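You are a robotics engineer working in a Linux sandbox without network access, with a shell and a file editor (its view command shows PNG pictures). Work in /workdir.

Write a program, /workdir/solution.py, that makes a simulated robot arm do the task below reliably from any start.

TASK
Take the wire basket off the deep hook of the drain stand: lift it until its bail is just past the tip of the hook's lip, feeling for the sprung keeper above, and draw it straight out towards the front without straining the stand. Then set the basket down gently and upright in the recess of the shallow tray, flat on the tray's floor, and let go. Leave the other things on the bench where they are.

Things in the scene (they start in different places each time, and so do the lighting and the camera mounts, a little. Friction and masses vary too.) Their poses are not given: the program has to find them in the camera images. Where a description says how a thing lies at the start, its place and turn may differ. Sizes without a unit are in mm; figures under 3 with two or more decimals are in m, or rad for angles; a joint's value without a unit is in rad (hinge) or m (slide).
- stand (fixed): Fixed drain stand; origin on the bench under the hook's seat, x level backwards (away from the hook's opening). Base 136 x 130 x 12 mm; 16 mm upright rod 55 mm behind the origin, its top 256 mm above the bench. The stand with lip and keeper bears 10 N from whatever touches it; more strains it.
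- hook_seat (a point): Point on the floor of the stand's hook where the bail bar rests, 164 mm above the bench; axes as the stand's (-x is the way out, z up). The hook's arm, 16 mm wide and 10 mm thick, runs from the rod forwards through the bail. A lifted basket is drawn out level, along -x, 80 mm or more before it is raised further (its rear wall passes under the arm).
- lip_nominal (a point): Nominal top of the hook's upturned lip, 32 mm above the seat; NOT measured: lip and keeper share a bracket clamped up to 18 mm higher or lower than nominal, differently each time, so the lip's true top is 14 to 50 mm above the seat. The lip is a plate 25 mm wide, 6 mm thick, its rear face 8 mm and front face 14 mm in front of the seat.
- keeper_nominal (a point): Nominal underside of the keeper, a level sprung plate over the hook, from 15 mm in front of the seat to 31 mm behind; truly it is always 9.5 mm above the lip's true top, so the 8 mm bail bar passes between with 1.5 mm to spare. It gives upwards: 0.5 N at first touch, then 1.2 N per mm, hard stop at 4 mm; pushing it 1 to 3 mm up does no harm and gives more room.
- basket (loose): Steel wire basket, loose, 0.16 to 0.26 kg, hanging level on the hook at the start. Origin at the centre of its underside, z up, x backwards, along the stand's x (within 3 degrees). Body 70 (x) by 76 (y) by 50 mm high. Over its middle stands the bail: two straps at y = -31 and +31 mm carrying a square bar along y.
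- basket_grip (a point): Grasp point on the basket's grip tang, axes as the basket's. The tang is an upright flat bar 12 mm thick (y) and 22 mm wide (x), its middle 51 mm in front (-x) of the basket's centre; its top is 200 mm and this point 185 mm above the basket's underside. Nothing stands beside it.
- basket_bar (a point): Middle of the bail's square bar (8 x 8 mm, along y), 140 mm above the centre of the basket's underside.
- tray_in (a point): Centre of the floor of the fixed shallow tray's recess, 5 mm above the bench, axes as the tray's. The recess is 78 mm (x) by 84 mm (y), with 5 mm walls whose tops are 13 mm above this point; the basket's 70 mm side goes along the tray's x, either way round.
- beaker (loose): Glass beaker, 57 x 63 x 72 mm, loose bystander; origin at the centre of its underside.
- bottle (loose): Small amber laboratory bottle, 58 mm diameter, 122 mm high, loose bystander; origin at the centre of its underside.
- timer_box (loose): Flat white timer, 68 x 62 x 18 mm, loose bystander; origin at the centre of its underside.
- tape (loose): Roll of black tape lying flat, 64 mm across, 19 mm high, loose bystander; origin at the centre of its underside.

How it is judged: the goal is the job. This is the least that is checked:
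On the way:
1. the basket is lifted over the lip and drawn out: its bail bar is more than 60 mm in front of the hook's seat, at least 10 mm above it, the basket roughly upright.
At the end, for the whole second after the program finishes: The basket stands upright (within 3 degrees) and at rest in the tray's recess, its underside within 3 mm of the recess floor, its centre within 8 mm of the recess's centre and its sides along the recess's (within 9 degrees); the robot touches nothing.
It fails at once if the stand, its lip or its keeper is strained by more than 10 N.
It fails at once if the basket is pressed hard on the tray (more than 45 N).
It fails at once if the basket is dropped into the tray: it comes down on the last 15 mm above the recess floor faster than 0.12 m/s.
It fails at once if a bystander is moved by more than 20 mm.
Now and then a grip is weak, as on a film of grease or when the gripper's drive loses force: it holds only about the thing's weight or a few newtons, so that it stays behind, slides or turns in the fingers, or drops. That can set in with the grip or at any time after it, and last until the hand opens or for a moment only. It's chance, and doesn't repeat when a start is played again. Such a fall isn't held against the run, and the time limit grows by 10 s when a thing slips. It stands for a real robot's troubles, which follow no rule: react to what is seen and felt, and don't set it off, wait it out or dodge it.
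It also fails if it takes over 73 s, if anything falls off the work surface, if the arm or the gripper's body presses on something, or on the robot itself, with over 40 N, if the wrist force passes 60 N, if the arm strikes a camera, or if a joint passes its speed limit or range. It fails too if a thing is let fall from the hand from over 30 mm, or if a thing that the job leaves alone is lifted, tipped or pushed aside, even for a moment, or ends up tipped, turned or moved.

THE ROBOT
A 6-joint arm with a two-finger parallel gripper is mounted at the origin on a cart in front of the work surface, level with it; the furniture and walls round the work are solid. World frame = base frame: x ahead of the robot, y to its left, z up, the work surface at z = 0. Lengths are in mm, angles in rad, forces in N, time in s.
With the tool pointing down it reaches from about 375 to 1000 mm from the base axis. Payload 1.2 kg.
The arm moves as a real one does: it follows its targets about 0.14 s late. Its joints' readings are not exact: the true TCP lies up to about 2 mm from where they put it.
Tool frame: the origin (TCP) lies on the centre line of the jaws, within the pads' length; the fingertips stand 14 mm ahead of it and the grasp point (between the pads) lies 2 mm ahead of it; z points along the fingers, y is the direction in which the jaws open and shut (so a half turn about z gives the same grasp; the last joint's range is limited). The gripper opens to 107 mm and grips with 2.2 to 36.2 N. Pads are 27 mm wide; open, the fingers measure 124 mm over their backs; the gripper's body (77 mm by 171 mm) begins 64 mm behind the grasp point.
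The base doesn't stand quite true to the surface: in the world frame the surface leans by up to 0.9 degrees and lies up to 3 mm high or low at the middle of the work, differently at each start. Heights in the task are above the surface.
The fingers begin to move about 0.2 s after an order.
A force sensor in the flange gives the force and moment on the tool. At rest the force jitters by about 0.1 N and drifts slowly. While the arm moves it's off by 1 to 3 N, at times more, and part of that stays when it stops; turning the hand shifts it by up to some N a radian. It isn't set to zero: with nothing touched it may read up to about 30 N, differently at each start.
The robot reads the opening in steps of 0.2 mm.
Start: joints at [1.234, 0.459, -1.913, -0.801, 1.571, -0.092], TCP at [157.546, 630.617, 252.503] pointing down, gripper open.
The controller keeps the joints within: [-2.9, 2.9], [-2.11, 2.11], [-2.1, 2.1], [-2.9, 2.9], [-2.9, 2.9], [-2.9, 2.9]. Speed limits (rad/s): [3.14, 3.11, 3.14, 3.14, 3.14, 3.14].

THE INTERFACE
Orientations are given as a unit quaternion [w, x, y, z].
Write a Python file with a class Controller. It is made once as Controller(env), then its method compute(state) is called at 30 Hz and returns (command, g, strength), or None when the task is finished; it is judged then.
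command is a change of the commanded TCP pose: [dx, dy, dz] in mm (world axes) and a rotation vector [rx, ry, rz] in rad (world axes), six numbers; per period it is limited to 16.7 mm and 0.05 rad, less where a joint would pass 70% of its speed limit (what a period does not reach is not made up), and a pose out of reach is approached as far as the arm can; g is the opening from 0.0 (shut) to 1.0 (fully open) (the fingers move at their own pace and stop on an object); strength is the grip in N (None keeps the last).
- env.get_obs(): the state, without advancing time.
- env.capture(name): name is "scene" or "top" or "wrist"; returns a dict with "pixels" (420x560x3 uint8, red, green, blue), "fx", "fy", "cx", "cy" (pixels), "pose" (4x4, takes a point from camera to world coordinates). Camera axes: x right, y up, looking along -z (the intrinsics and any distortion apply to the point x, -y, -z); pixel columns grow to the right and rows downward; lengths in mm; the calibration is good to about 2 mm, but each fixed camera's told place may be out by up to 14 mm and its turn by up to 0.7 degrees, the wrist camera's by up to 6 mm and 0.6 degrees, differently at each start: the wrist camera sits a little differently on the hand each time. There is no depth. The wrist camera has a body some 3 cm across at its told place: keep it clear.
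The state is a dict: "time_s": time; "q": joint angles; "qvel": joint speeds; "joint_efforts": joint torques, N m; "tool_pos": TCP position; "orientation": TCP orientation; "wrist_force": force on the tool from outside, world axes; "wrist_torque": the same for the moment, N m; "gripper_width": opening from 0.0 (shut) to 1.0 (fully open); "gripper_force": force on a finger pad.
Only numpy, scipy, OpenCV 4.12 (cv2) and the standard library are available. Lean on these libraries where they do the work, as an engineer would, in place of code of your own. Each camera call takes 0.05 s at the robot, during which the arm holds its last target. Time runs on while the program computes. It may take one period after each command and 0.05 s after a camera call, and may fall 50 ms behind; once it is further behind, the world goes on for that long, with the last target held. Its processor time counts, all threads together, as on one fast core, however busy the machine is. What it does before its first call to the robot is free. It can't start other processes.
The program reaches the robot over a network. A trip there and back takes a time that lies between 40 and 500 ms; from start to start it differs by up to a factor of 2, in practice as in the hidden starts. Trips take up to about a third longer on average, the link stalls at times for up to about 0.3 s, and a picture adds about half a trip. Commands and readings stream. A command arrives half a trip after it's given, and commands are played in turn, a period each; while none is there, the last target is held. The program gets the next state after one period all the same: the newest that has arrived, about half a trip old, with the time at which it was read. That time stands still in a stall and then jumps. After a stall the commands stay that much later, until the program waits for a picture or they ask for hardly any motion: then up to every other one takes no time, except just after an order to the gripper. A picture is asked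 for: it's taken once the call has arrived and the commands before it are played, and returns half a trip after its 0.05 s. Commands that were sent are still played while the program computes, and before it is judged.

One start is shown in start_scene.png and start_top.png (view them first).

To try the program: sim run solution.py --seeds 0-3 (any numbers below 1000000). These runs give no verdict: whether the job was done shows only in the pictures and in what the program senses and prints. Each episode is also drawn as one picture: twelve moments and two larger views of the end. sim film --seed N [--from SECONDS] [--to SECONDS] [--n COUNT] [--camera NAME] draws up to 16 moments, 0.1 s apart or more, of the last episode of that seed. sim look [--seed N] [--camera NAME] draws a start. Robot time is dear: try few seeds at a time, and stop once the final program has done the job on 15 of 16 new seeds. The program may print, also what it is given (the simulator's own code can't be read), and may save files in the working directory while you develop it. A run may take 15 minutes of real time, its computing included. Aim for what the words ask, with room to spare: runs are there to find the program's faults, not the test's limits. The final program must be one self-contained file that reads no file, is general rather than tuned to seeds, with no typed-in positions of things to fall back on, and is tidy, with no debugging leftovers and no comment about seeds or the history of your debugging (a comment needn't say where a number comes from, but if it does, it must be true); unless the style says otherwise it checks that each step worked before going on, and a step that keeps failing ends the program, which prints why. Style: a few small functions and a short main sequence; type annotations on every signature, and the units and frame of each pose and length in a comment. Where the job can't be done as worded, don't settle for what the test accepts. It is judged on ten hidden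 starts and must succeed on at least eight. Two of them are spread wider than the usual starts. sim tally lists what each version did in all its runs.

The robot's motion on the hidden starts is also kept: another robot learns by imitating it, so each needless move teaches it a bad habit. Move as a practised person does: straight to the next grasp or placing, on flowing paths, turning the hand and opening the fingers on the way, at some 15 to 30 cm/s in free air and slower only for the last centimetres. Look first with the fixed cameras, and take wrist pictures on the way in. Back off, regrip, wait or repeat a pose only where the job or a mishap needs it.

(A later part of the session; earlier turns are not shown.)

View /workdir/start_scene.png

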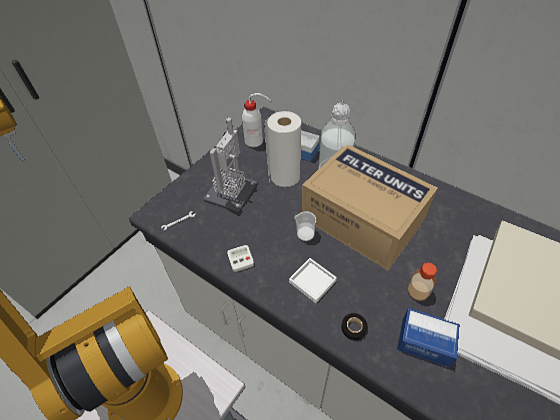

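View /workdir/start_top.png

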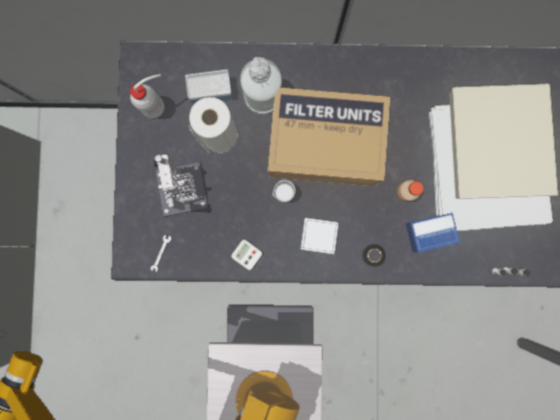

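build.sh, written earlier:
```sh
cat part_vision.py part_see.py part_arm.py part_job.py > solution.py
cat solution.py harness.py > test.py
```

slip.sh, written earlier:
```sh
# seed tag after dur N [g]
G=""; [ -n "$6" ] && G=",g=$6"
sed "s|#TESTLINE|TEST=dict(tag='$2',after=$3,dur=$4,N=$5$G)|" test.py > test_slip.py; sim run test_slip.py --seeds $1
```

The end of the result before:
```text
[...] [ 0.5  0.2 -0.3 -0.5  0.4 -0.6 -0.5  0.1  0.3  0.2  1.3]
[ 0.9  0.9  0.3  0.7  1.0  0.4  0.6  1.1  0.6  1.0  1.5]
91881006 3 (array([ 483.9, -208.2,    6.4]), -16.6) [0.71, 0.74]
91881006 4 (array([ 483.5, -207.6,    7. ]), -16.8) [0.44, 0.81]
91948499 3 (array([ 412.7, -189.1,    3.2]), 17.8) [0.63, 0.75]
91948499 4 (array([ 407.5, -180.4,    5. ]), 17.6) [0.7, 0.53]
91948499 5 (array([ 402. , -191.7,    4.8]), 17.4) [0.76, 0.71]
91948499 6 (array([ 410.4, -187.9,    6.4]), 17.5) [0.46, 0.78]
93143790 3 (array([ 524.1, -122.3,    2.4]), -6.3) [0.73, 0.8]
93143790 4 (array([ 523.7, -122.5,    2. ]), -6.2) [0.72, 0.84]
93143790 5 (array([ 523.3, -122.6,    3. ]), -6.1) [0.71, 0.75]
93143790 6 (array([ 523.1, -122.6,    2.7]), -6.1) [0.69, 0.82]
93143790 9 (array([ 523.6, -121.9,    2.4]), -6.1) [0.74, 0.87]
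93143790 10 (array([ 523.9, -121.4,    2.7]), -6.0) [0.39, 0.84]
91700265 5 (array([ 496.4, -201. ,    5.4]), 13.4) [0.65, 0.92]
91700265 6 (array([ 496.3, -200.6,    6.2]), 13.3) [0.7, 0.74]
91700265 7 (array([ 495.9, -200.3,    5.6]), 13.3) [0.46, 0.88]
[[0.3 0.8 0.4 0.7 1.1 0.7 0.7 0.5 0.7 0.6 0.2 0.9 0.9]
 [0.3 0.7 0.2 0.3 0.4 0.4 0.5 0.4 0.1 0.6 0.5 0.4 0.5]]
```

```bash
cd /workdir && cat solution.py
```

```bash
cd /workdir && sh build.sh; cat slip.sh; cat harness.py; sh slip.sh 22 carry/follow 0.5 0.2 2.2
```

```text
"""Takes the wire basket off the drain stand's hook and sets it into the tray's recess.

The top camera finds stand and tray roughly; box models fitted to the edges in wrist pictures place them
exactly; the keeper and the tray's floor are found by touch.

Lengths are in mm, angles in rad, forces in N. A Pose is a 4x4 transform; "world" is the robot's base
frame, and the stand, basket, tray and tool frames are those of the task.
"""
from __future__ import annotations

import itertools
from dataclasses import dataclass
from typing import Any, Callable, Generator, Optional, Sequence

import cv2
import numpy as np
from numpy.linalg import inv
from scipy.spatial.transform import Rotation

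Array = np.ndarray
Pose = np.ndarray
Layout = Callable[[Array], list]  # fit parameters -> [(shape, its pose in the camera frame), ...]
Command = tuple[Array, float, float]
Steps = Generator[Command, None, Any]

cv2.setNumThreads(1)

# The things
SEAT = 164.0  # mm, the hook's seat above the bench
BAR = 140.0  # mm, middle of the bail bar above the basket's underside
HANG = SEAT + 4 - BAR  # mm, the hanging basket's underside above the bench
TRAY_FLOOR = 5.0  # mm above the bench
LIGHTEST = 1.55  # N, least weight of the basket
GRIP = np.array([-50.0, 0.0, 177.0])  # mm, basket frame: where the TCP holds the tang

# The robot
PERIOD = 1 / 30  # s
SHOULDER, UPPER_ARM, FOREARM, SIDE_STEP, WRIST_LINK, TOOL = 263.6, 518.4, 379.15, 59.96, 153.8, 203.8  # mm, links
FLANGE = Rotation.from_matrix([[0, 0, 1], [0, -1, 0], [1, 0, 0]])  # tool axes in the last joint's frame
JOINT_LIMITS = np.array([2.9, 2.11, 2.1, 2.9, 2.9, 2.9])  # rad
TANG, CLEAR_GAP, FULL_GAP = 12.0, 42.0, 107.0  # mm between the pads: on the tang, clear of it, fully open
FIRM, YIELDING = 36.0, 9.0  # N of grip: to carry, and to let the tang turn rather than strain anything

# The way of working
FAST, ACCEL, TURN_RATE = 260.0, 600.0, 1.35  # mm/s, mm/s^2, rad/s in free air
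DRAW, DRAW_SPEED = 85.0, 130.0  # mm and mm/s that the basket is drawn out level
HOVER = 85.0  # mm, the carried basket's underside above the tray's floor; clears the beaker
LOOK = (-55, 25, 85)  # mm, basket axes: from the grasp to where the hand stops to look
SEEN, SURE = 0.48, 0.62  # share of a shape's edges that a picture must show
TRIES = 4


class Failure(Exception):
    """A step that cannot be made to work."""


# ---------------------------------------------------------------- poses

def pose(xyz: Sequence[float] = (0, 0, 0), rotvec: Sequence[float] = (0, 0, 0)) -> Pose:
    """Transform from a translation (mm) and a rotation vector (rad)."""
    out = np.eye(4)
    out[:3, :3] = cv2.Rodrigues(np.array(rotvec, float))[0]
    out[:3, 3] = xyz
    return out


def nudge(x: Array) -> Pose:
    """Transform from the first six numbers of `x`: a translation (mm) and a rotation vector (rad)."""
    return pose(x[:3], x[3:6])


def apply(frame: Pose, points: Sequence) -> Array:
    """Points (mm) given in `frame`, expressed in its parent frame."""
    return np.asarray(points, float) @ frame[:3, :3].T + frame[:3, 3]


def turn_between(start: Pose, end: Pose) -> Array:
    """Rotation vector (rad, parent axes) that takes `start` to `end`."""
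    return Rotation.from_matrix(end[:3, :3] @ start[:3, :3].T).as_rotvec()


def yaw_of(frame: Pose) -> float:
    """Heading (rad) of a world pose, read from its y axis."""
    return float(np.arctan2(-frame[0, 1], frame[1, 1]))


def span(half: float, step: float) -> Array:
    """Offsets from -half to +half."""
    return np.arange(-half, half + step / 2, step)


# ---------------------------------------------------------------- shapes

class Shape:
    """Boxes (x0, x1, y0, y1, z0, z1 in mm, body frame) with points sampled along their edges."""

    def __init__(self, solid: Sequence[tuple] = (), outlined: Sequence[tuple] = (), plain: Sequence[tuple] = (),
                 studs: Sequence[tuple] = (), spacing: float = 4.0) -> None:
        """`solid` boxes show edges and hide things, `outlined` ones only show an outline, `plain` ones only
        hide; `studs` are level discs (x, y, z, radius)."""
        self.boxes = np.array([*solid, *plain], float).reshape(-1, 3, 2)
        rows, axes = [], np.eye(3)  # per point: place, tangent, normals of the two faces that meet, outline flag
        for box, a, i, j in itertools.product([*solid, *outlined], range(3), (0, 1), (0, 1)):
            limits, b, c = np.reshape(box, (3, 2)), (a + 1) % 3, (a + 2) % 3
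            length = np.ptp(limits[a])
            count = int(max(length / spacing, 10 if length > 10 else 0))
            for along in np.linspace(*limits[a], 2 * count + 1)[1::2]:
                point = np.roll([along, limits[b, i], limits[c, j]], a)
                rows.append([*point, *axes[a], *(2 * i - 1) * axes[b], *(2 * j - 1) * axes[c], box in outlined])
        for (x, y, z, radius), angle in itertools.product(studs, np.arange(12) * np.pi / 6):
            cos, sin = np.cos(angle), np.sin(angle)
            rows.append([x + radius * cos, y + radius * sin, z, -sin, cos, 0, *axes[2], *-axes[2], False])
        table = np.array(rows, float).reshape(-1, 13)
        self.points, self.tangents = table[:, :3], table[:, 3:6]
        self.normals, self.outline_only = table[:, 6:12].reshape(-1, 2, 3), table[:, 12] > 0

    def hides(self, eye: Array, points: Array) -> Array:
        """Which points lie behind one of the boxes, seen from `eye` (all mm, body frame)."""
        rays = (points - eye)[:, None, :, None] + 1e-9
        hits = (self.boxes + [0.2, -0.2] - eye[:, None]) / rays
        enter = np.minimum(hits[..., 0], hits[..., 1]).max(axis=2)
        leave = np.maximum(hits[..., 0], hits[..., 1]).min(axis=2)
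        return ((enter < leave) & (enter < 1) & (leave > 0)).any(axis=1)


SCREWS = [(x, y) for x in (-50.5, 55) for y in (-52, 52)]  # mm, stand frame
# Stand frame: base, rod, the hook's arm and the base's screws.
STAND = Shape(solid=[(-64, 72, -65, 65, 0, 11)], plain=[(48, 62, -7, 7, 12, 256), (-6, 55, -8, 8, 154, 164)],
              studs=[(x, y, 14, 5) for x, y in SCREWS], spacing=8)
# Stand axes, origin over the seat and level with the lip's top: lip, keeper, cover, clamp knob, clamp block.
BRACKET = Shape(solid=[(-14, -8, -12.5, 12.5, -64, 0), (-15, 31, -14.5, 14.5, 9.5, 11.5),
                       (-11, 70, -12.5, 12.5, 21, 25), (49, 61, 14, 25.5, 1, 13)],
                plain=[(40, 70, -12.5, 12.5, -64, 21)], spacing=3)
# Basket frame: tang, bail bar, two straps, front rim, wire body.
BASKET = Shape(solid=[(-61.5, -40.5, -5.7, 5.7, 43, 200), (-3.7, 4, -32.7, 32.7, 136.5, 144),
                      (-3, 3, -32.7, -29.3, 50, 136), (-3, 3, 29.3, 32.7, 50, 136), (-35, -32.3, -38, 38, 47.8, 50)],
               outlined=[(-35, 35, -38, 38, 0, 50)])
# Frame of the recess floor.
TRAY = Shape(outlined=[(-44, 44, -47, 47, -5, 13)], spacing=3)
# Tool frame, gripper fully open.
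PADS = Shape(outlined=[(-12, 12, 53.5, 56.3, -32.2, 12.8), (-12, 12, -56.3, -53.5, -32.2, 12.8)], spacing=2)


def fingers(gap: float) -> Shape:
    """What the fingers hide (tool frame) when they stand `gap` mm apart."""
    return Shape(plain=[(-15, 15, gap / 2, gap / 2 + 12, -64, 15), (-15, 15, -gap / 2 - 12, -gap / 2, -64, 15)])


# ---------------------------------------------------------------- fitting shapes to pictures

class Photo:
    """A picture with its told calibration and its gradients."""

    def __init__(self, shot: dict, pads: bool = False) -> None:
        """With `pads`, the gradients are those of the finger pads' blue instead of brightness."""
        self.pose = np.array(shot["pose"], float)  # camera in the world, as told
        self.focal, self.centre = np.array([shot["fx"], -shot["fy"]]), np.array([shot["cx"], shot["cy"]])  # pixels
        red, green, blue = cv2.split(cv2.GaussianBlur(shot["pixels"].astype(np.float32), (0, 0), 0.7) + 12)
        self.grey = np.clip(green * blue / red ** 2, 1.25, 1.9) if pads else (red + green + blue) / 3
        local = 8 * cv2.blur(self.grey, (9, 9))
        self.dx = cv2.Sobel(self.grey, cv2.CV_32F, 1, 0) / local
        self.dy = cv2.Sobel(self.grey, cv2.CV_32F, 0, 1) / local
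        power = self.dx ** 2 + self.dy ** 2 + 0.03 ** 2
        # Edge direction with its angle doubled, so that clutter averages to nothing.
        self.direction = cv2.merge([(self.dx ** 2 - self.dy ** 2) / power, 2 * self.dx * self.dy / power])

    def project(self, points: Array) -> Array:
        """Pixels (column, row) of points given in the camera frame (mm)."""
        return points[:, :2] / -points[:, 2:] * self.focal + self.centre

    def on_bench(self, pixel: Array) -> Array:
        """World point (mm) that a pixel shows on the plane z = 0."""
        ray = self.pose[:3, :3] @ [*(pixel - self.centre) / self.focal, -1]
        return self.pose[:3, 3] - ray * self.pose[2, 3] / ray[2]


def sample(image: Array, pixels: Array) -> Array:
    """Image values at a 2-D array of (column, row) positions; zero outside."""
    return cv2.remap(image, pixels.astype(np.float32), None, cv2.INTER_LINEAR)


class Edges:
    """The edge points of a layout, or of `only` some of its shapes, that a photo should show for parameters x."""

    def __init__(self, photo: Photo, layout: Layout, x: Array, only: Optional[Sequence[Shape]] = None) -> None:
        self.photo, self.layout = photo, layout
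        self.points, weights, normals = [], [], []  # per shape; points in mm, body frame; normals in the image
        parts = layout(x)
        for shape, frame in parts:
            facing = np.einsum("nkj,nj->nk", shape.normals, inv(frame)[:3, 3] - shape.points) > 0
            outline = facing[:, 0] != facing[:, 1]
            in_camera = apply(frame, shape.points)
            pixels = photo.project(in_camera)
            keep = (outline | (facing[:, 0] & ~shape.outline_only)) & (only is None or shape in only)
            keep &= (in_camera[:, 2] < -20) & ((pixels > 3) & (pixels + 4 < photo.grey.shape[::-1])).all(axis=1)
            for other, other_frame in parts:
                back = inv(other_frame)
                keep[keep] = ~other.hides(back[:3, 3], apply(back, in_camera[keep]))
            along = photo.project(apply(frame, (shape.points + shape.tangents)[keep])) - pixels[keep]
            normals.append(along[:, ::-1] * [1, -1] / (np.linalg.norm(along, axis=1, keepdims=True) + 1e-9))
            weights.append(np.where(outline[keep], 1.0, 0.5))
            self.points.append(shape.points[keep])
        self.normals, self.weights = np.vstack(normals), np.concatenate(weights)
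        self.usable = len(self.weights) > 30

    def pixels(self, x: Array) -> Array:
        """Where the points fall in the photo."""
        frames = [frame for _, frame in self.layout(x)]
        return self.photo.project(np.vstack([apply(frame, points) for frame, points in zip(frames, self.points)]))

    def match(self, x: Array, reach: float) -> tuple[Array, Array]:
        """For each point the best image edge across it within `reach` pixels, and whether there is one."""
        steps, start = span(reach + 0.5, 0.5), self.pixels(x)
        line = start[:, None] + steps[:, None] * self.normals[:, None]
        dx, dy = sample(self.photo.dx, line), sample(self.photo.dy, line)
        across = np.abs(dx * self.normals[:, :1] + dy * self.normals[:, 1:])
        before, here, after = across[:, :-2], across[:, 1:-1], across[:, 2:]
        peak = (here >= before) & (here > after) & (here > 0.012) & (here > 0.85 * np.hypot(dx, dy)[:, 1:-1])
        merit = peak * np.minimum(here, 0.06) / (1 + (2 * steps[1:-1] / reach) ** 2)
        best = np.arange(len(start)), merit.argmax(axis=1)
        shift = 0.25 * (after - before)[best] / np.maximum((2 * here - before - after)[best], 1e-6)
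        offset = steps[1:-1][best[1]] + np.clip(shift, -0.25, 0.25)
        return start + offset[:, None] * self.normals, peak[best]


def search(edges: Edges, x: Array, grid: dict[int, Array], blur: float, bright: bool = False) -> Array:
    """Try all combinations of the offsets in `grid` (by parameter index); return the best parameters.

    With `bright`, the edges are the outline of a thing that is brighter than what lies round it."""
    if not edges.usable:
        return x
    some = slice(None, None, 1 + len(edges.weights) // 300)
    start = edges.pixels(x)[some]
    trials = start[None].astype(np.float32)
    for index, offsets in grid.items():
        slope = (edges.pixels(x + np.eye(len(x))[index] * 1e-3)[some] - start) / 1e-3
        trials = (trials[:, None] + (offsets[:, None, None] * slope).astype(np.float32)).reshape(-1, *start.shape)
    normals, photo = edges.normals[some], edges.photo
    if bright:
        field = cv2.merge([photo.dx, photo.dy])
        wanted = normals * np.sign(((start.mean(axis=0) - start) * normals).sum(axis=1, keepdims=True))
    else:
        field = photo.direction
        wanted = np.c_[normals[:, 0] ** 2 - normals[:, 1] ** 2, 2 * normals.prod(axis=1)] * edges.weights[some, None]
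    found = sample(cv2.GaussianBlur(field, (0, 0), blur), trials)
    scores = found.reshape(len(trials), -1) @ wanted.astype(np.float32).ravel()
    best = np.unravel_index(scores.argmax(), [len(offsets) for offsets in grid.values()])
    out = x.copy()
    out[list(grid)] += [offsets[i] for offsets, i in zip(grid.values(), best)]
    return out


def refine(views: Sequence[Edges], x: Array, spread: Array, reaches: Sequence[float] = (4, 2.5, 1.5)) -> Array:
    """Robust least squares of model edges onto image edges; `spread` is each parameter's prior about zero."""
    views = [view for view in views if view.usable]

    def errors(p: Array, matches: list) -> Array:  # pixels
        return np.concatenate([[], *(((view.pixels(p) - target) * view.normals).sum(axis=1) * found * view.weights
                                     for view, (target, found) in zip(views, matches))])

    for reach in reaches:
        matches = [view.match(x, reach) for view in views]
        error = errors(x, matches)
        slopes = np.array([errors(x + change, matches) - error for change in np.diag(spread * 1e-3)]).T * 1e3
        step = np.zeros(len(x))  # in units of `spread`
        for _ in range(5):
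            weight = 0.6 / np.sqrt(1 + ((error + slopes @ step) * 3 / reach) ** 2)
            step = np.linalg.lstsq(np.vstack([slopes * weight[:, None], np.eye(len(x))]),
                                   -np.r_[error * weight, x / spread], rcond=None)[0]
        x = x + step * spread
    return x


def support(photo: Photo, layout: Layout, x: Array, shape: Shape) -> float:
    """Share of a shape's visible edge points that lie on edges in the photo."""
    edges = Edges(photo, layout, x, [shape])
    return float(np.average(edges.match(x, 1.0)[1], weights=edges.weights)) if edges.usable else 0.0


# ---------------------------------------------------------------- first look, from above

# How things look from above: level patches (x0, x1, y0, y1, z in mm, body frame; brightness), lowest first.
< truncated lines 283-627 >
...gmax(rooms))]


class Job:
    """The steps of the task, as generators of commands."""

    def __init__(self, env: Any) -> None:
        self.arm = Arm(env.get_obs())
        self.camera = WristCamera(env, self.arm.hand())
        self.stand, self.tray = survey(Photo(env.capture("top")))  # world; bettered by each close look
        self.close_look = False  # whether the stand has been seen from the wrist yet
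        self.grasp = self.hook_grasp()  # TCP pose in the basket's frame
        self.empty = 0.0  # N m, the wrist moment with nothing held
        self.weight = LIGHTEST  # N, as felt while lifting

    def hook_grasp(self) -> Pose:
        """The grasp (basket frame) for the whole way from the hook to the tray."""
        hanging = self.stand @ pose((0, 0, HANG))
        return choose_grasp([hanging @ pose(LOOK), hanging @ pose((20, 0, 0)), hanging @ pose((-DRAW - 20, 0, 30)),
                             self.tray @ pose((-10, 0, 0)), self.tray @ pose((0, 0, HOVER))])

    def viewpoint(self, basket: Pose) -> Pose:
        """TCP pose (world) from which to look at a basket (world) on the way in."""
        return basket @ pose(LOOK) @ self.grasp

    def load(self, count: int = 2) -> float:
        """Downward force (N) at the basket's centre line, from the last readings of the wrist moment."""
        lever = (-GRIP[0] + 170 * self.grasp[0, 2]) / 1000  # m, level distance from the sensor
        return (self.arm.moment(count) - self.empty) / lever

    def holding(self) -> bool:
        return abs(self.arm.width() - TANG) < 4

    def grip(self, basket: Pose) -> Steps:
        """Come in along the fingers and shut them on the tang of the basket (world); True if they hold it."""
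        arm, goal = self.arm, basket @ self.grasp
        yield from arm.settle()
        self.empty, arm.gap = arm.moment(2), CLEAR_GAP
        yield from arm.glide(goal, 170, [apply(goal, (0, 0, -55))])
        arm.gap, arm.strength = 0.0, FIRM
        yield from arm.wait(lambda: arm.width() < TANG + 1 and arm.state["gripper_force"] > 1, 1.5)
        return self.holding()

    def let_go(self, away: Pose, gap: float = FULL_GAP) -> Steps:
        """Open the fingers to `gap` mm and leave along them to a TCP pose (world)."""
        arm = self.arm
        arm.gap = gap
        if not (yield from arm.wait(lambda: arm.width() > TANG + 12, 3)):
            raise Failure("the gripper does not open")
        yield from arm.glide(away, 170, [apply(arm.target, (0, 0, -50))])

    def shifted(self, start: Pose, x: float, z: float) -> Pose:
        """A TCP pose (world) moved by x and z (mm) along the stand's axes."""
        return pose(self.stand[:3, :3] @ [x, 0, z]) @ start

    def lift_to_keeper(self, start: Pose, lip: Optional[float], beyond: float) -> Steps:
        """Lift from the TCP pose `start` (world) until the keeper is felt, at most `beyond` mm past the `lip`.

        Returns the lift (mm) that pushes the keeper about 1.5 mm up, or None."""
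        arm, loads = self.arm, []
        lowest, highest = (14.0, 50.0) if lip is None else (lip, lip)

        def height() -> float:
            return float((arm.state["tool_pos"] - start[:3, 3]) @ self.stand[:3, 2])

        def slipped() -> bool:
            if height() > 4:
                loads.append(self.load(1))
            return len(loads) > 3 and self.load(4) < 0.6 * LIGHTEST

        def touched() -> bool:
            return len(loads) > 2 and height() > lowest - 6 and self.load() > np.median(loads) + 0.7

        if (yield from arm.glide(self.shifted(start, 2, lowest - 4), 70, last=5, stop=slipped)):
            return None
        yield from arm.creep(self.shifted(start, 2, highest + beyond), 4.5, 2.4, lambda: slipped() or touched())
        if not touched():
            return None
        self.weight = float(np.median(loads))
        return height() + 1.5

    def draw_out(self, start: Pose, lift: float) -> Steps:
        """Draw the bar out along the keeper, `lift` mm above the TCP pose `start` (world); False if it sinks or snags."""
        arm, way = self.arm, self.stand[:3, 0]
        pull = arm.mean("wrist_force", 6) @ way

        def trouble() -> bool:
            return self.load() < self.weight + 0.3 or arm.mean("wrist_force", 3) @ way > pull + 3.5

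        yield arm.order(self.shifted(start, 2, lift))
        if (yield from arm.glide(self.shifted(start, -7, lift), 14, last=14, stop=trouble)):
            return False
        yield from arm.glide(self.shifted(start, -DRAW, lift), DRAW_SPEED, first=14, last=DRAW_SPEED)
        return True

    def save_at_hook(self) -> Steps:
        """After a slip, see where the bar is: draw it out if it is over the lip (True), else seat it again."""
        arm = self.arm
        print("The basket slipped at the hook.")
        held = self.camera.see_load(self.grasp, self.tray)[0] if self.holding() else None
        if held is None:
            return False
        x, _, z = apply(inv(self.stand) @ arm.target @ held, (0, 0, BAR)) - [0, 0, HANG + BAR]  # mm from its seat
        if x < -8:
            yield from arm.glide(self.shifted(arm.target, -15, 0), 15, last=15)
            yield from arm.glide(self.shifted(arm.target, 15 - DRAW - x, 0), DRAW_SPEED, first=15, last=DRAW_SPEED)
            return True
        arm.strength = YIELDING
        yield from arm.glide(self.shifted(arm.target, max(-x, 0), -max(z - 1, 0)), 30)
        yield from arm.wait(lambda: np.linalg.norm(arm.state["tool_pos"] - arm.target[:3, 3]) < 2, 1)
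        return False

    def look_at_hook(self) -> Steps:
        """From the viewpoint, or failing that from its other side, the Hook or None."""
        hook = self.camera.see_hook(self.stand)
        if hook is None:
            yield from self.arm.settle()
            yield from self.arm.glide(self.viewpoint(self.stand @ pose((-15, -50, HANG))), 150)
            hook = self.camera.see_hook(self.stand)
        if hook is not None:
            if not self.close_look:  # the top camera is out by much the same at the tray
                self.tray = pose(hook.stand[:3, 3] - self.stand[:3, 3]) @ self.tray
            self.stand, self.close_look = hook.stand, True
        return hook

    def take_from_hook(self) -> Steps:
        """From the viewpoint, take the basket and draw it out, ending under way; False if it does not hang there."""
        for attempt in range(TRIES):
            hook = yield from self.look_at_hook()
            if hook is None:
                return False
            if (yield from self.grip(hook.basket)):
                start = self.arm.target
                lift = yield from self.lift_to_keeper(start, hook.lip, 7 + 4 * attempt)
                if (lift is not None and (yield from self.draw_out(start, lift))) or (yield from self.save_at_hook()):
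                    return True
            yield from self.let_go(self.viewpoint(hook.basket))
        raise Failure("the basket does not come off the hook")

    def carry(self, speed: float) -> Steps:
        """Bring the basket over the tray, going on from a level draw at `speed` mm/s; False if it is lost."""
        arm, goal = self.arm, self.tray @ pose((0, 0, HOVER)) @ self.grasp
        out = arm.target[:3, 3] - self.stand[:3, 0] * 0.2 * speed
        high = np.r_[out[:2], goal[2, 3] + 12]
        via = [out, high + 0.08 * (goal[:3, 3] - high), high + 0.5 * (goal[:3, 3] - high)]
        yield from arm.glide(goal, FAST, via, first=speed, stop=lambda: not self.holding())
        return self.holding()

    def lower(self, held: Pose) -> Steps:
        """Set the basket (`held`, tool frame) on the tray's floor; False if it shifts or meets something early."""
        arm = self.arm
        pitch = float(turn_between(self.tray @ inv(held), self.tray @ self.grasp) @ self.tray[:3, 1])
        swung = pitch if pitch > 0.08 else 0.0  # a swung basket is put down on its rear edge, then tipped flat

        def at(z: float, tip: float = swung) -> Pose:  # TCP (world) with that edge z mm above the floor
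            return self.tray @ pose((35 - 5 * tip, 0, z), (0, tip, 0)) @ pose((-35, 0, 0)) @ inv(held)

        yield from arm.settle()
        full = self.load() + 10 * min(pitch - swung, 0)  # N; levelling the basket shifts the moment
        pushes = []  # N, upward force on the hand

        def slipped() -> bool:
            return self.load(4) < full - max(0.8, 0.45 * full) or not self.holding()

        def pushed(by: float) -> bool:
            pushes.append(arm.state["wrist_force"][2])
            return np.mean(pushes[-2:]) > np.median(pushes) + by or slipped()

        if ((yield from arm.glide(at(24), 70 if swung else 150, [at(50)[:3, 3]], last=35, stop=slipped))
                or (yield from arm.glide(at(5), 35, first=35, last=6, stop=lambda: pushed(4)))):
            return False
        felt = yield from arm.creep(at(-14 if swung else -8), 5, 1.4, lambda: pushed(1.6))
        z = float((arm.state["tool_pos"] - at(0)[:3, 3]) @ self.tray[:3, 2])
        if not felt or z > 7 or not self.holding():
            return False
        yield arm.order(at(z + 0.2))
        if swung:
            arm.strength = YIELDING
            yield from arm.follow(lambda s: at(z + 0.2, swung * (1 - s)), 50)
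            yield from arm.settle()
        return True

    def set_down(self) -> Steps:
        """From above the tray, put the basket into the recess; False if it is lost."""
        arm = self.arm
        for attempt in range(TRIES):
            held, tray = self.camera.see_load(self.grasp, self.tray)
            if held is not None and tray is not None:
                self.tray = tray
                aside = (tray - arm.target @ held)[:2, 3]  # world mm
                if np.linalg.norm(aside) > 30:  # it has swung in the fingers: see how it hangs once over the tray
                    yield from arm.glide(pose((*aside, 0)) @ arm.target, 70)
                    yield from arm.settle()
                    held = self.camera.see_load(self.grasp, tray)[0]
                if held is not None and (yield from self.lower(held)):
                    return True
            if not self.holding():
                return False
            print("The basket has shifted or was not seen well; looking again.")
            again = self.tray @ pose((0, 8 * (-1) ** attempt, HOVER)) @ self.grasp
            yield from arm.glide(again, 120, [np.r_[arm.target[:2, 3], again[2, 3]]])
        raise Failure("the basket does not go into the recess")

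    def seated(self, basket: Pose) -> bool:
        """Whether the basket (world) stands flat in the recess, its sides along the recess's."""
        inside = inv(self.tray) @ basket
        return bool(np.abs(inside[:3, 3]).max() < 7 and inside[2, 2] > np.cos(0.06) and abs(yaw_of(inside)) < 0.14)

    def find_basket(self) -> Steps:
        """Rise and look for the basket standing, maybe propped up, below the hand; its pose (world) or None."""
        arm, below = self.arm, self.arm.hand() @ inv(self.grasp)
        spot = pose((*below[:2, 3], self.tray[2, 3]), (0, 0, yaw_of(below)))
        arm.gap = FULL_GAP
        yield from arm.glide(spot @ pose((-60, 0, 150)) @ self.grasp, FAST, [arm.target[:3, 3] + [0, 0, 60]])
        tilts = (0, 0), (0, -0.22), (0, 0.18), (0.2, 0), (-0.2, 0)
        guesses = [spot @ pose((x, y, 0), (0, 0, yaw)) @ pose((0, 0, 30 * np.hypot(*tilt)), (*tilt, 0))
                   for tilt in tilts for yaw in (0, 0.3, -0.3, 0.6, -0.6) for y in (0, 65, -65) for x in (0, -65)]
        return self.camera.see_standing(guesses, 36, FULL_GAP)

    def take_from_bench(self, basket: Pose) -> Steps:
        """Pick up the loose basket (world) and raise it clear of the things round it; False if that fails."""
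        arm = self.arm
        self.grasp = choose_grasp([basket, basket @ pose(LOOK), self.tray, self.tray @ pose((0, 0, HOVER))])
        arm.gap = FULL_GAP
        yield from arm.glide(self.viewpoint(basket), FAST)
        seen = self.camera.see_standing([basket], 12, FULL_GAP)
        if seen is None or not (yield from self.grip(seen)):
            return False
        x, y, _ = (inv(self.stand) @ seen)[:3, 3]
        if -DRAW < x < 0 and abs(y) < 70:  # under the hook: out first, then up
            yield from arm.glide(self.shifted(arm.target, -DRAW - x, 25), 60, [arm.target[:3, 3] + [0, 0, 25]])
        raised = pose((0, 0, max(GRIP[2] + HOVER - arm.target[2, 3], 0))) @ arm.target
        yield from arm.glide(raised, 120)
        return True

    def deliver(self, speed: float) -> Steps:
        """Carry the held basket to the tray and leave it there; where it is then seen to stand (world), or None."""
        if not ((yield from self.carry(speed)) and (yield from self.set_down())):
            print("The basket slipped out of the fingers.")
            return None
        yield from self.let_go(self.tray @ pose((-30, 0, 60)) @ self.grasp, CLEAR_GAP)
        return self.camera.see_standing([self.tray], 9, CLEAR_GAP)

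    def fetch_again(self, basket: Optional[Pose]) -> Steps:
        """Deliver the basket anew from where it stands (world), else from the hook; returns as `deliver` does."""
        if basket is not None:
            return (yield from self.deliver(0)) if (yield from self.take_from_bench(basket)) else None
        self.grasp = self.hook_grasp()
        yield from self.arm.glide(self.viewpoint(self.stand @ pose((0, 0, HANG))), FAST)
        if not (yield from self.take_from_hook()):
            raise Failure("the basket is neither on the hook nor to be seen upright on the bench")
        return (yield from self.deliver(DRAW_SPEED))

    def run(self) -> Steps:
        """The main sequence."""
        yield from self.arm.turn_over(self.viewpoint(self.stand @ pose((0, 0, HANG))))
        basket = (yield from self.deliver(DRAW_SPEED)) if (yield from self.take_from_hook()) else None
        for attempt in range(TRIES):
            if basket is None:
                basket = yield from self.find_basket()
            if basket is not None and self.seated(basket):
                return
            if attempt < TRIES - 1:
                basket = yield from self.fetch_again(basket)
        raise Failure("the basket does not stay in the recess")


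class Controller:
    """Plays the job's commands; a step that keeps failing ends it with the reason."""

    def __init__(self, env: Any) -> None:
        self.env = env
        self.job: Optional[Job] = None
        self.steps: Optional[Steps] = None

    def compute(self, state: dict) -> Optional[Command]:
        try:
            if self.job is None:
                self.job = Job(self.env)
                self.steps = self.job.run()
            self.job.arm.read(state)
            return next(self.steps)
        except StopIteration:
            print("Done: the basket stands in the tray.")
        except Failure as failure:
            print(f"Stopped: {failure}.")
        return None
```

```text
# seed tag after dur N [g]
G=""; [ -n "$6" ] && G=",g=$6"
sed "s|#TESTLINE|TEST=dict(tag='$2',after=$3,dur=$4,N=$5$G)|" test.py > test_slip.py; sim run test_slip.py --seeds $1

import pickle,os,time as _t
TEST={}
#TESTLINE
_Ctl=Controller; _support=support; _sup=[]
def support(photo,layout,x,shape):
    v=_support(photo,layout,x,shape); e=Edges(photo,layout,x)
    if not e.usable: return v
    _sup.append((photo.pid,{id(BASKET):'B',id(BRACKET):'K',id(TRAY):'T'}.get(id(shape),'?'),v,x.copy(),e.pixels(x),e.match(x,1.)[1])); return v
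_Ph=Photo
class Photo(_Ph):
    def __init__(s,shot,pads=False): super().__init__(shot,pads); s.pid=id(shot['pixels'])
class Rec:
    def __init__(s,env): s.env=env; s.pics=[]
    def capture(s,n): c=s.env.capture(n); s.pics.append(c); return c
    def get_obs(s): return s.env.get_obs()
class Controller(_Ctl):
    def __init__(s,env): super().__init__(Rec(env)); s.log=[]; s.tag=None; s.t0=None; s.marks=[]
    def compute(s,st):
        try: c=super().compute(st)
        except Exception:
            import traceback; print(traceback.format_exc()); c=None
        g=getattr(s,'steps',None); names=[]
        while g is not None and hasattr(g,'gi_code'): names.append(g.gi_code.co_name); g=g.gi_yieldfrom
        tag='/'.join(names[-2:])
        if tag!=s.tag: s.tag=tag; s.marks.append(f"{tag}@{st['time_s']:.1f}")
        if s.job: s.log.append((tag,st,s.job.arm.target,s.job.load()))
        if TEST and c is not None:
            if s.t0 is None and tag==TEST['tag']: s.t0=st['time_s']+TEST['after']
            if s.t0 is not None and st['time_s']>=s.t0 and not TEST.get('over'):
                if c[1]>0 or st['time_s']>s.t0+TEST['dur']: TEST['over']=1
                else: c=(c[0],TEST['g'] if 'g' in TEST and st['time_s']>s.t0+TEST['dur']-.35 else c[1],TEST['N'])
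        if c is None:
            name=int(s.env.pics[1]['pixels'].sum()); np.set_printoptions(suppress=True,precision=1,linewidth=200)
            ids=[id(p['pixels']) for p in s.env.pics]; sup=[(ids.index(a[0]),*a[1:]) for a in _sup]
            j=s.job; print(name,'lean',round(float(np.arcsin(j.grasp[0,2])),2),'stand',j.stand[:3,3],'tray',j.tray[:3,3],'maxq3 %.2f maxq4 %.2f'%(max(-l[1]['q'][2] for l in s.log),max(l[1]['q'][3] for l in s.log)))
            best={}
            for a in sup:
                if len(a[3])!=12 or a[2]>=best.get(a[:2],(0,0,-1))[2]: best[a[:2]]=a
            for k,a in best.items():
                x=a[3][6:].copy()
                x[3:6]*=57.3
                if len(x)==12: x[9:]*=57.3
                if len(x)==11: x[8:10]*=57.3
                print('  pic',k,'%.2f'%a[2],x if k[1]=='B' else '')
            gf=[l[1]['gripper_force'] for l in s.log if l[0].split('/')[0] in ('lift_to_keeper','draw_out','carry','lower')]; print('  min grip force',min(gf[2:],default=0))
            if len(s.marks)>20 or TEST: print(' '.join(s.marks))
            pickle.dump((s.env.pics,s.log,list(best.values())),open(f'data/r_{name}.pkl','wb'))
        return c
seed 22: ran (24.42 s, 0.34 s of it while the program computed)
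  peaks (forces smoothed over 0.04 s; joint_speed as a share of its limit): {'wrist_N': 11.3, 'joint_speed': 0.49}
  printed:
    The basket slipped at the hook.
    Done: the basket stands in the tray.
    93143790 lean 0.35 stand [579.3 167.4  -5. ] tray [ 523.5 -122.     3.1] maxq3 1.98 maxq4 2.28
      pic (2, 'B') 0.80 [  0.6   3.7  -3.   -0.2  -0.1   0.3   0.6   5.7   0.1   1.4 -14.7]
      pic (2, 'K') 0.72 
      pic (3, 'B') 0.71 [ 0.8 -0.4 -1.   0.1  8.8  0.1  0.   0.   0.   0.   0.   0. ]
      pic (3, 'T') 0.00 
      pic (4, 'B') 0.66 [  0.4  -0.5  -1.9  -0.2  -0.2  -0.3  -4.7   5.1   0.8   0.4 -12.6]
      pic (4, 'K') 0.79 
      pic (5, 'B') 0.70 [ 3.7 -0.2 -3.   0.  19.2  0.1  3.6  1.9  1.1  0.  -0.   0.9]
      pic (5, 'T') 0.84 
      pic (6, 'B') 0.70 [ 2.8 -0.3 -3.7  0.  18.7  0.  -1.  -0.6  0.1 -0.  -0.  -0.2]
      pic (6, 'T') 0.75 
      pic (7, 'B') 0.70 [-1.2 -0.3  0.7 -0.4  0.3  0.9]
      min grip force 2.199445590376854
    turn_over/follow@0.0 settle/wait@3.9 grip/follow@4.3 grip/wait@5.2 lift_to_keeper/follow@5.8 lift_to_keeper/creep@6.0 save_at_hook/follow@7.5 save_at_hook/wait@8.1 let_go/wait@8.2 let_go/follow@8.7 settle/wait@9.5 grip/follow@9.8 grip/wait@10.7 lift_to_keeper/follow@11.2 lift_to_keeper/creep@11.5 take_from_hook/draw_out@12.6 draw_out/follow@12.6 carry/follow@14.0 set_down/follow@15.4 settle/wait@16.6 lower/follow@17.2 lower/creep@18.4 set_down/lower@19.9 lower/follow@20.0 settle/wait@21.3 let_go/wait@21.8 let_go/follow@22.2 run@22.8
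seed 22 drawn, picture: /workdir/pics/film_35_22.png
1 run
```

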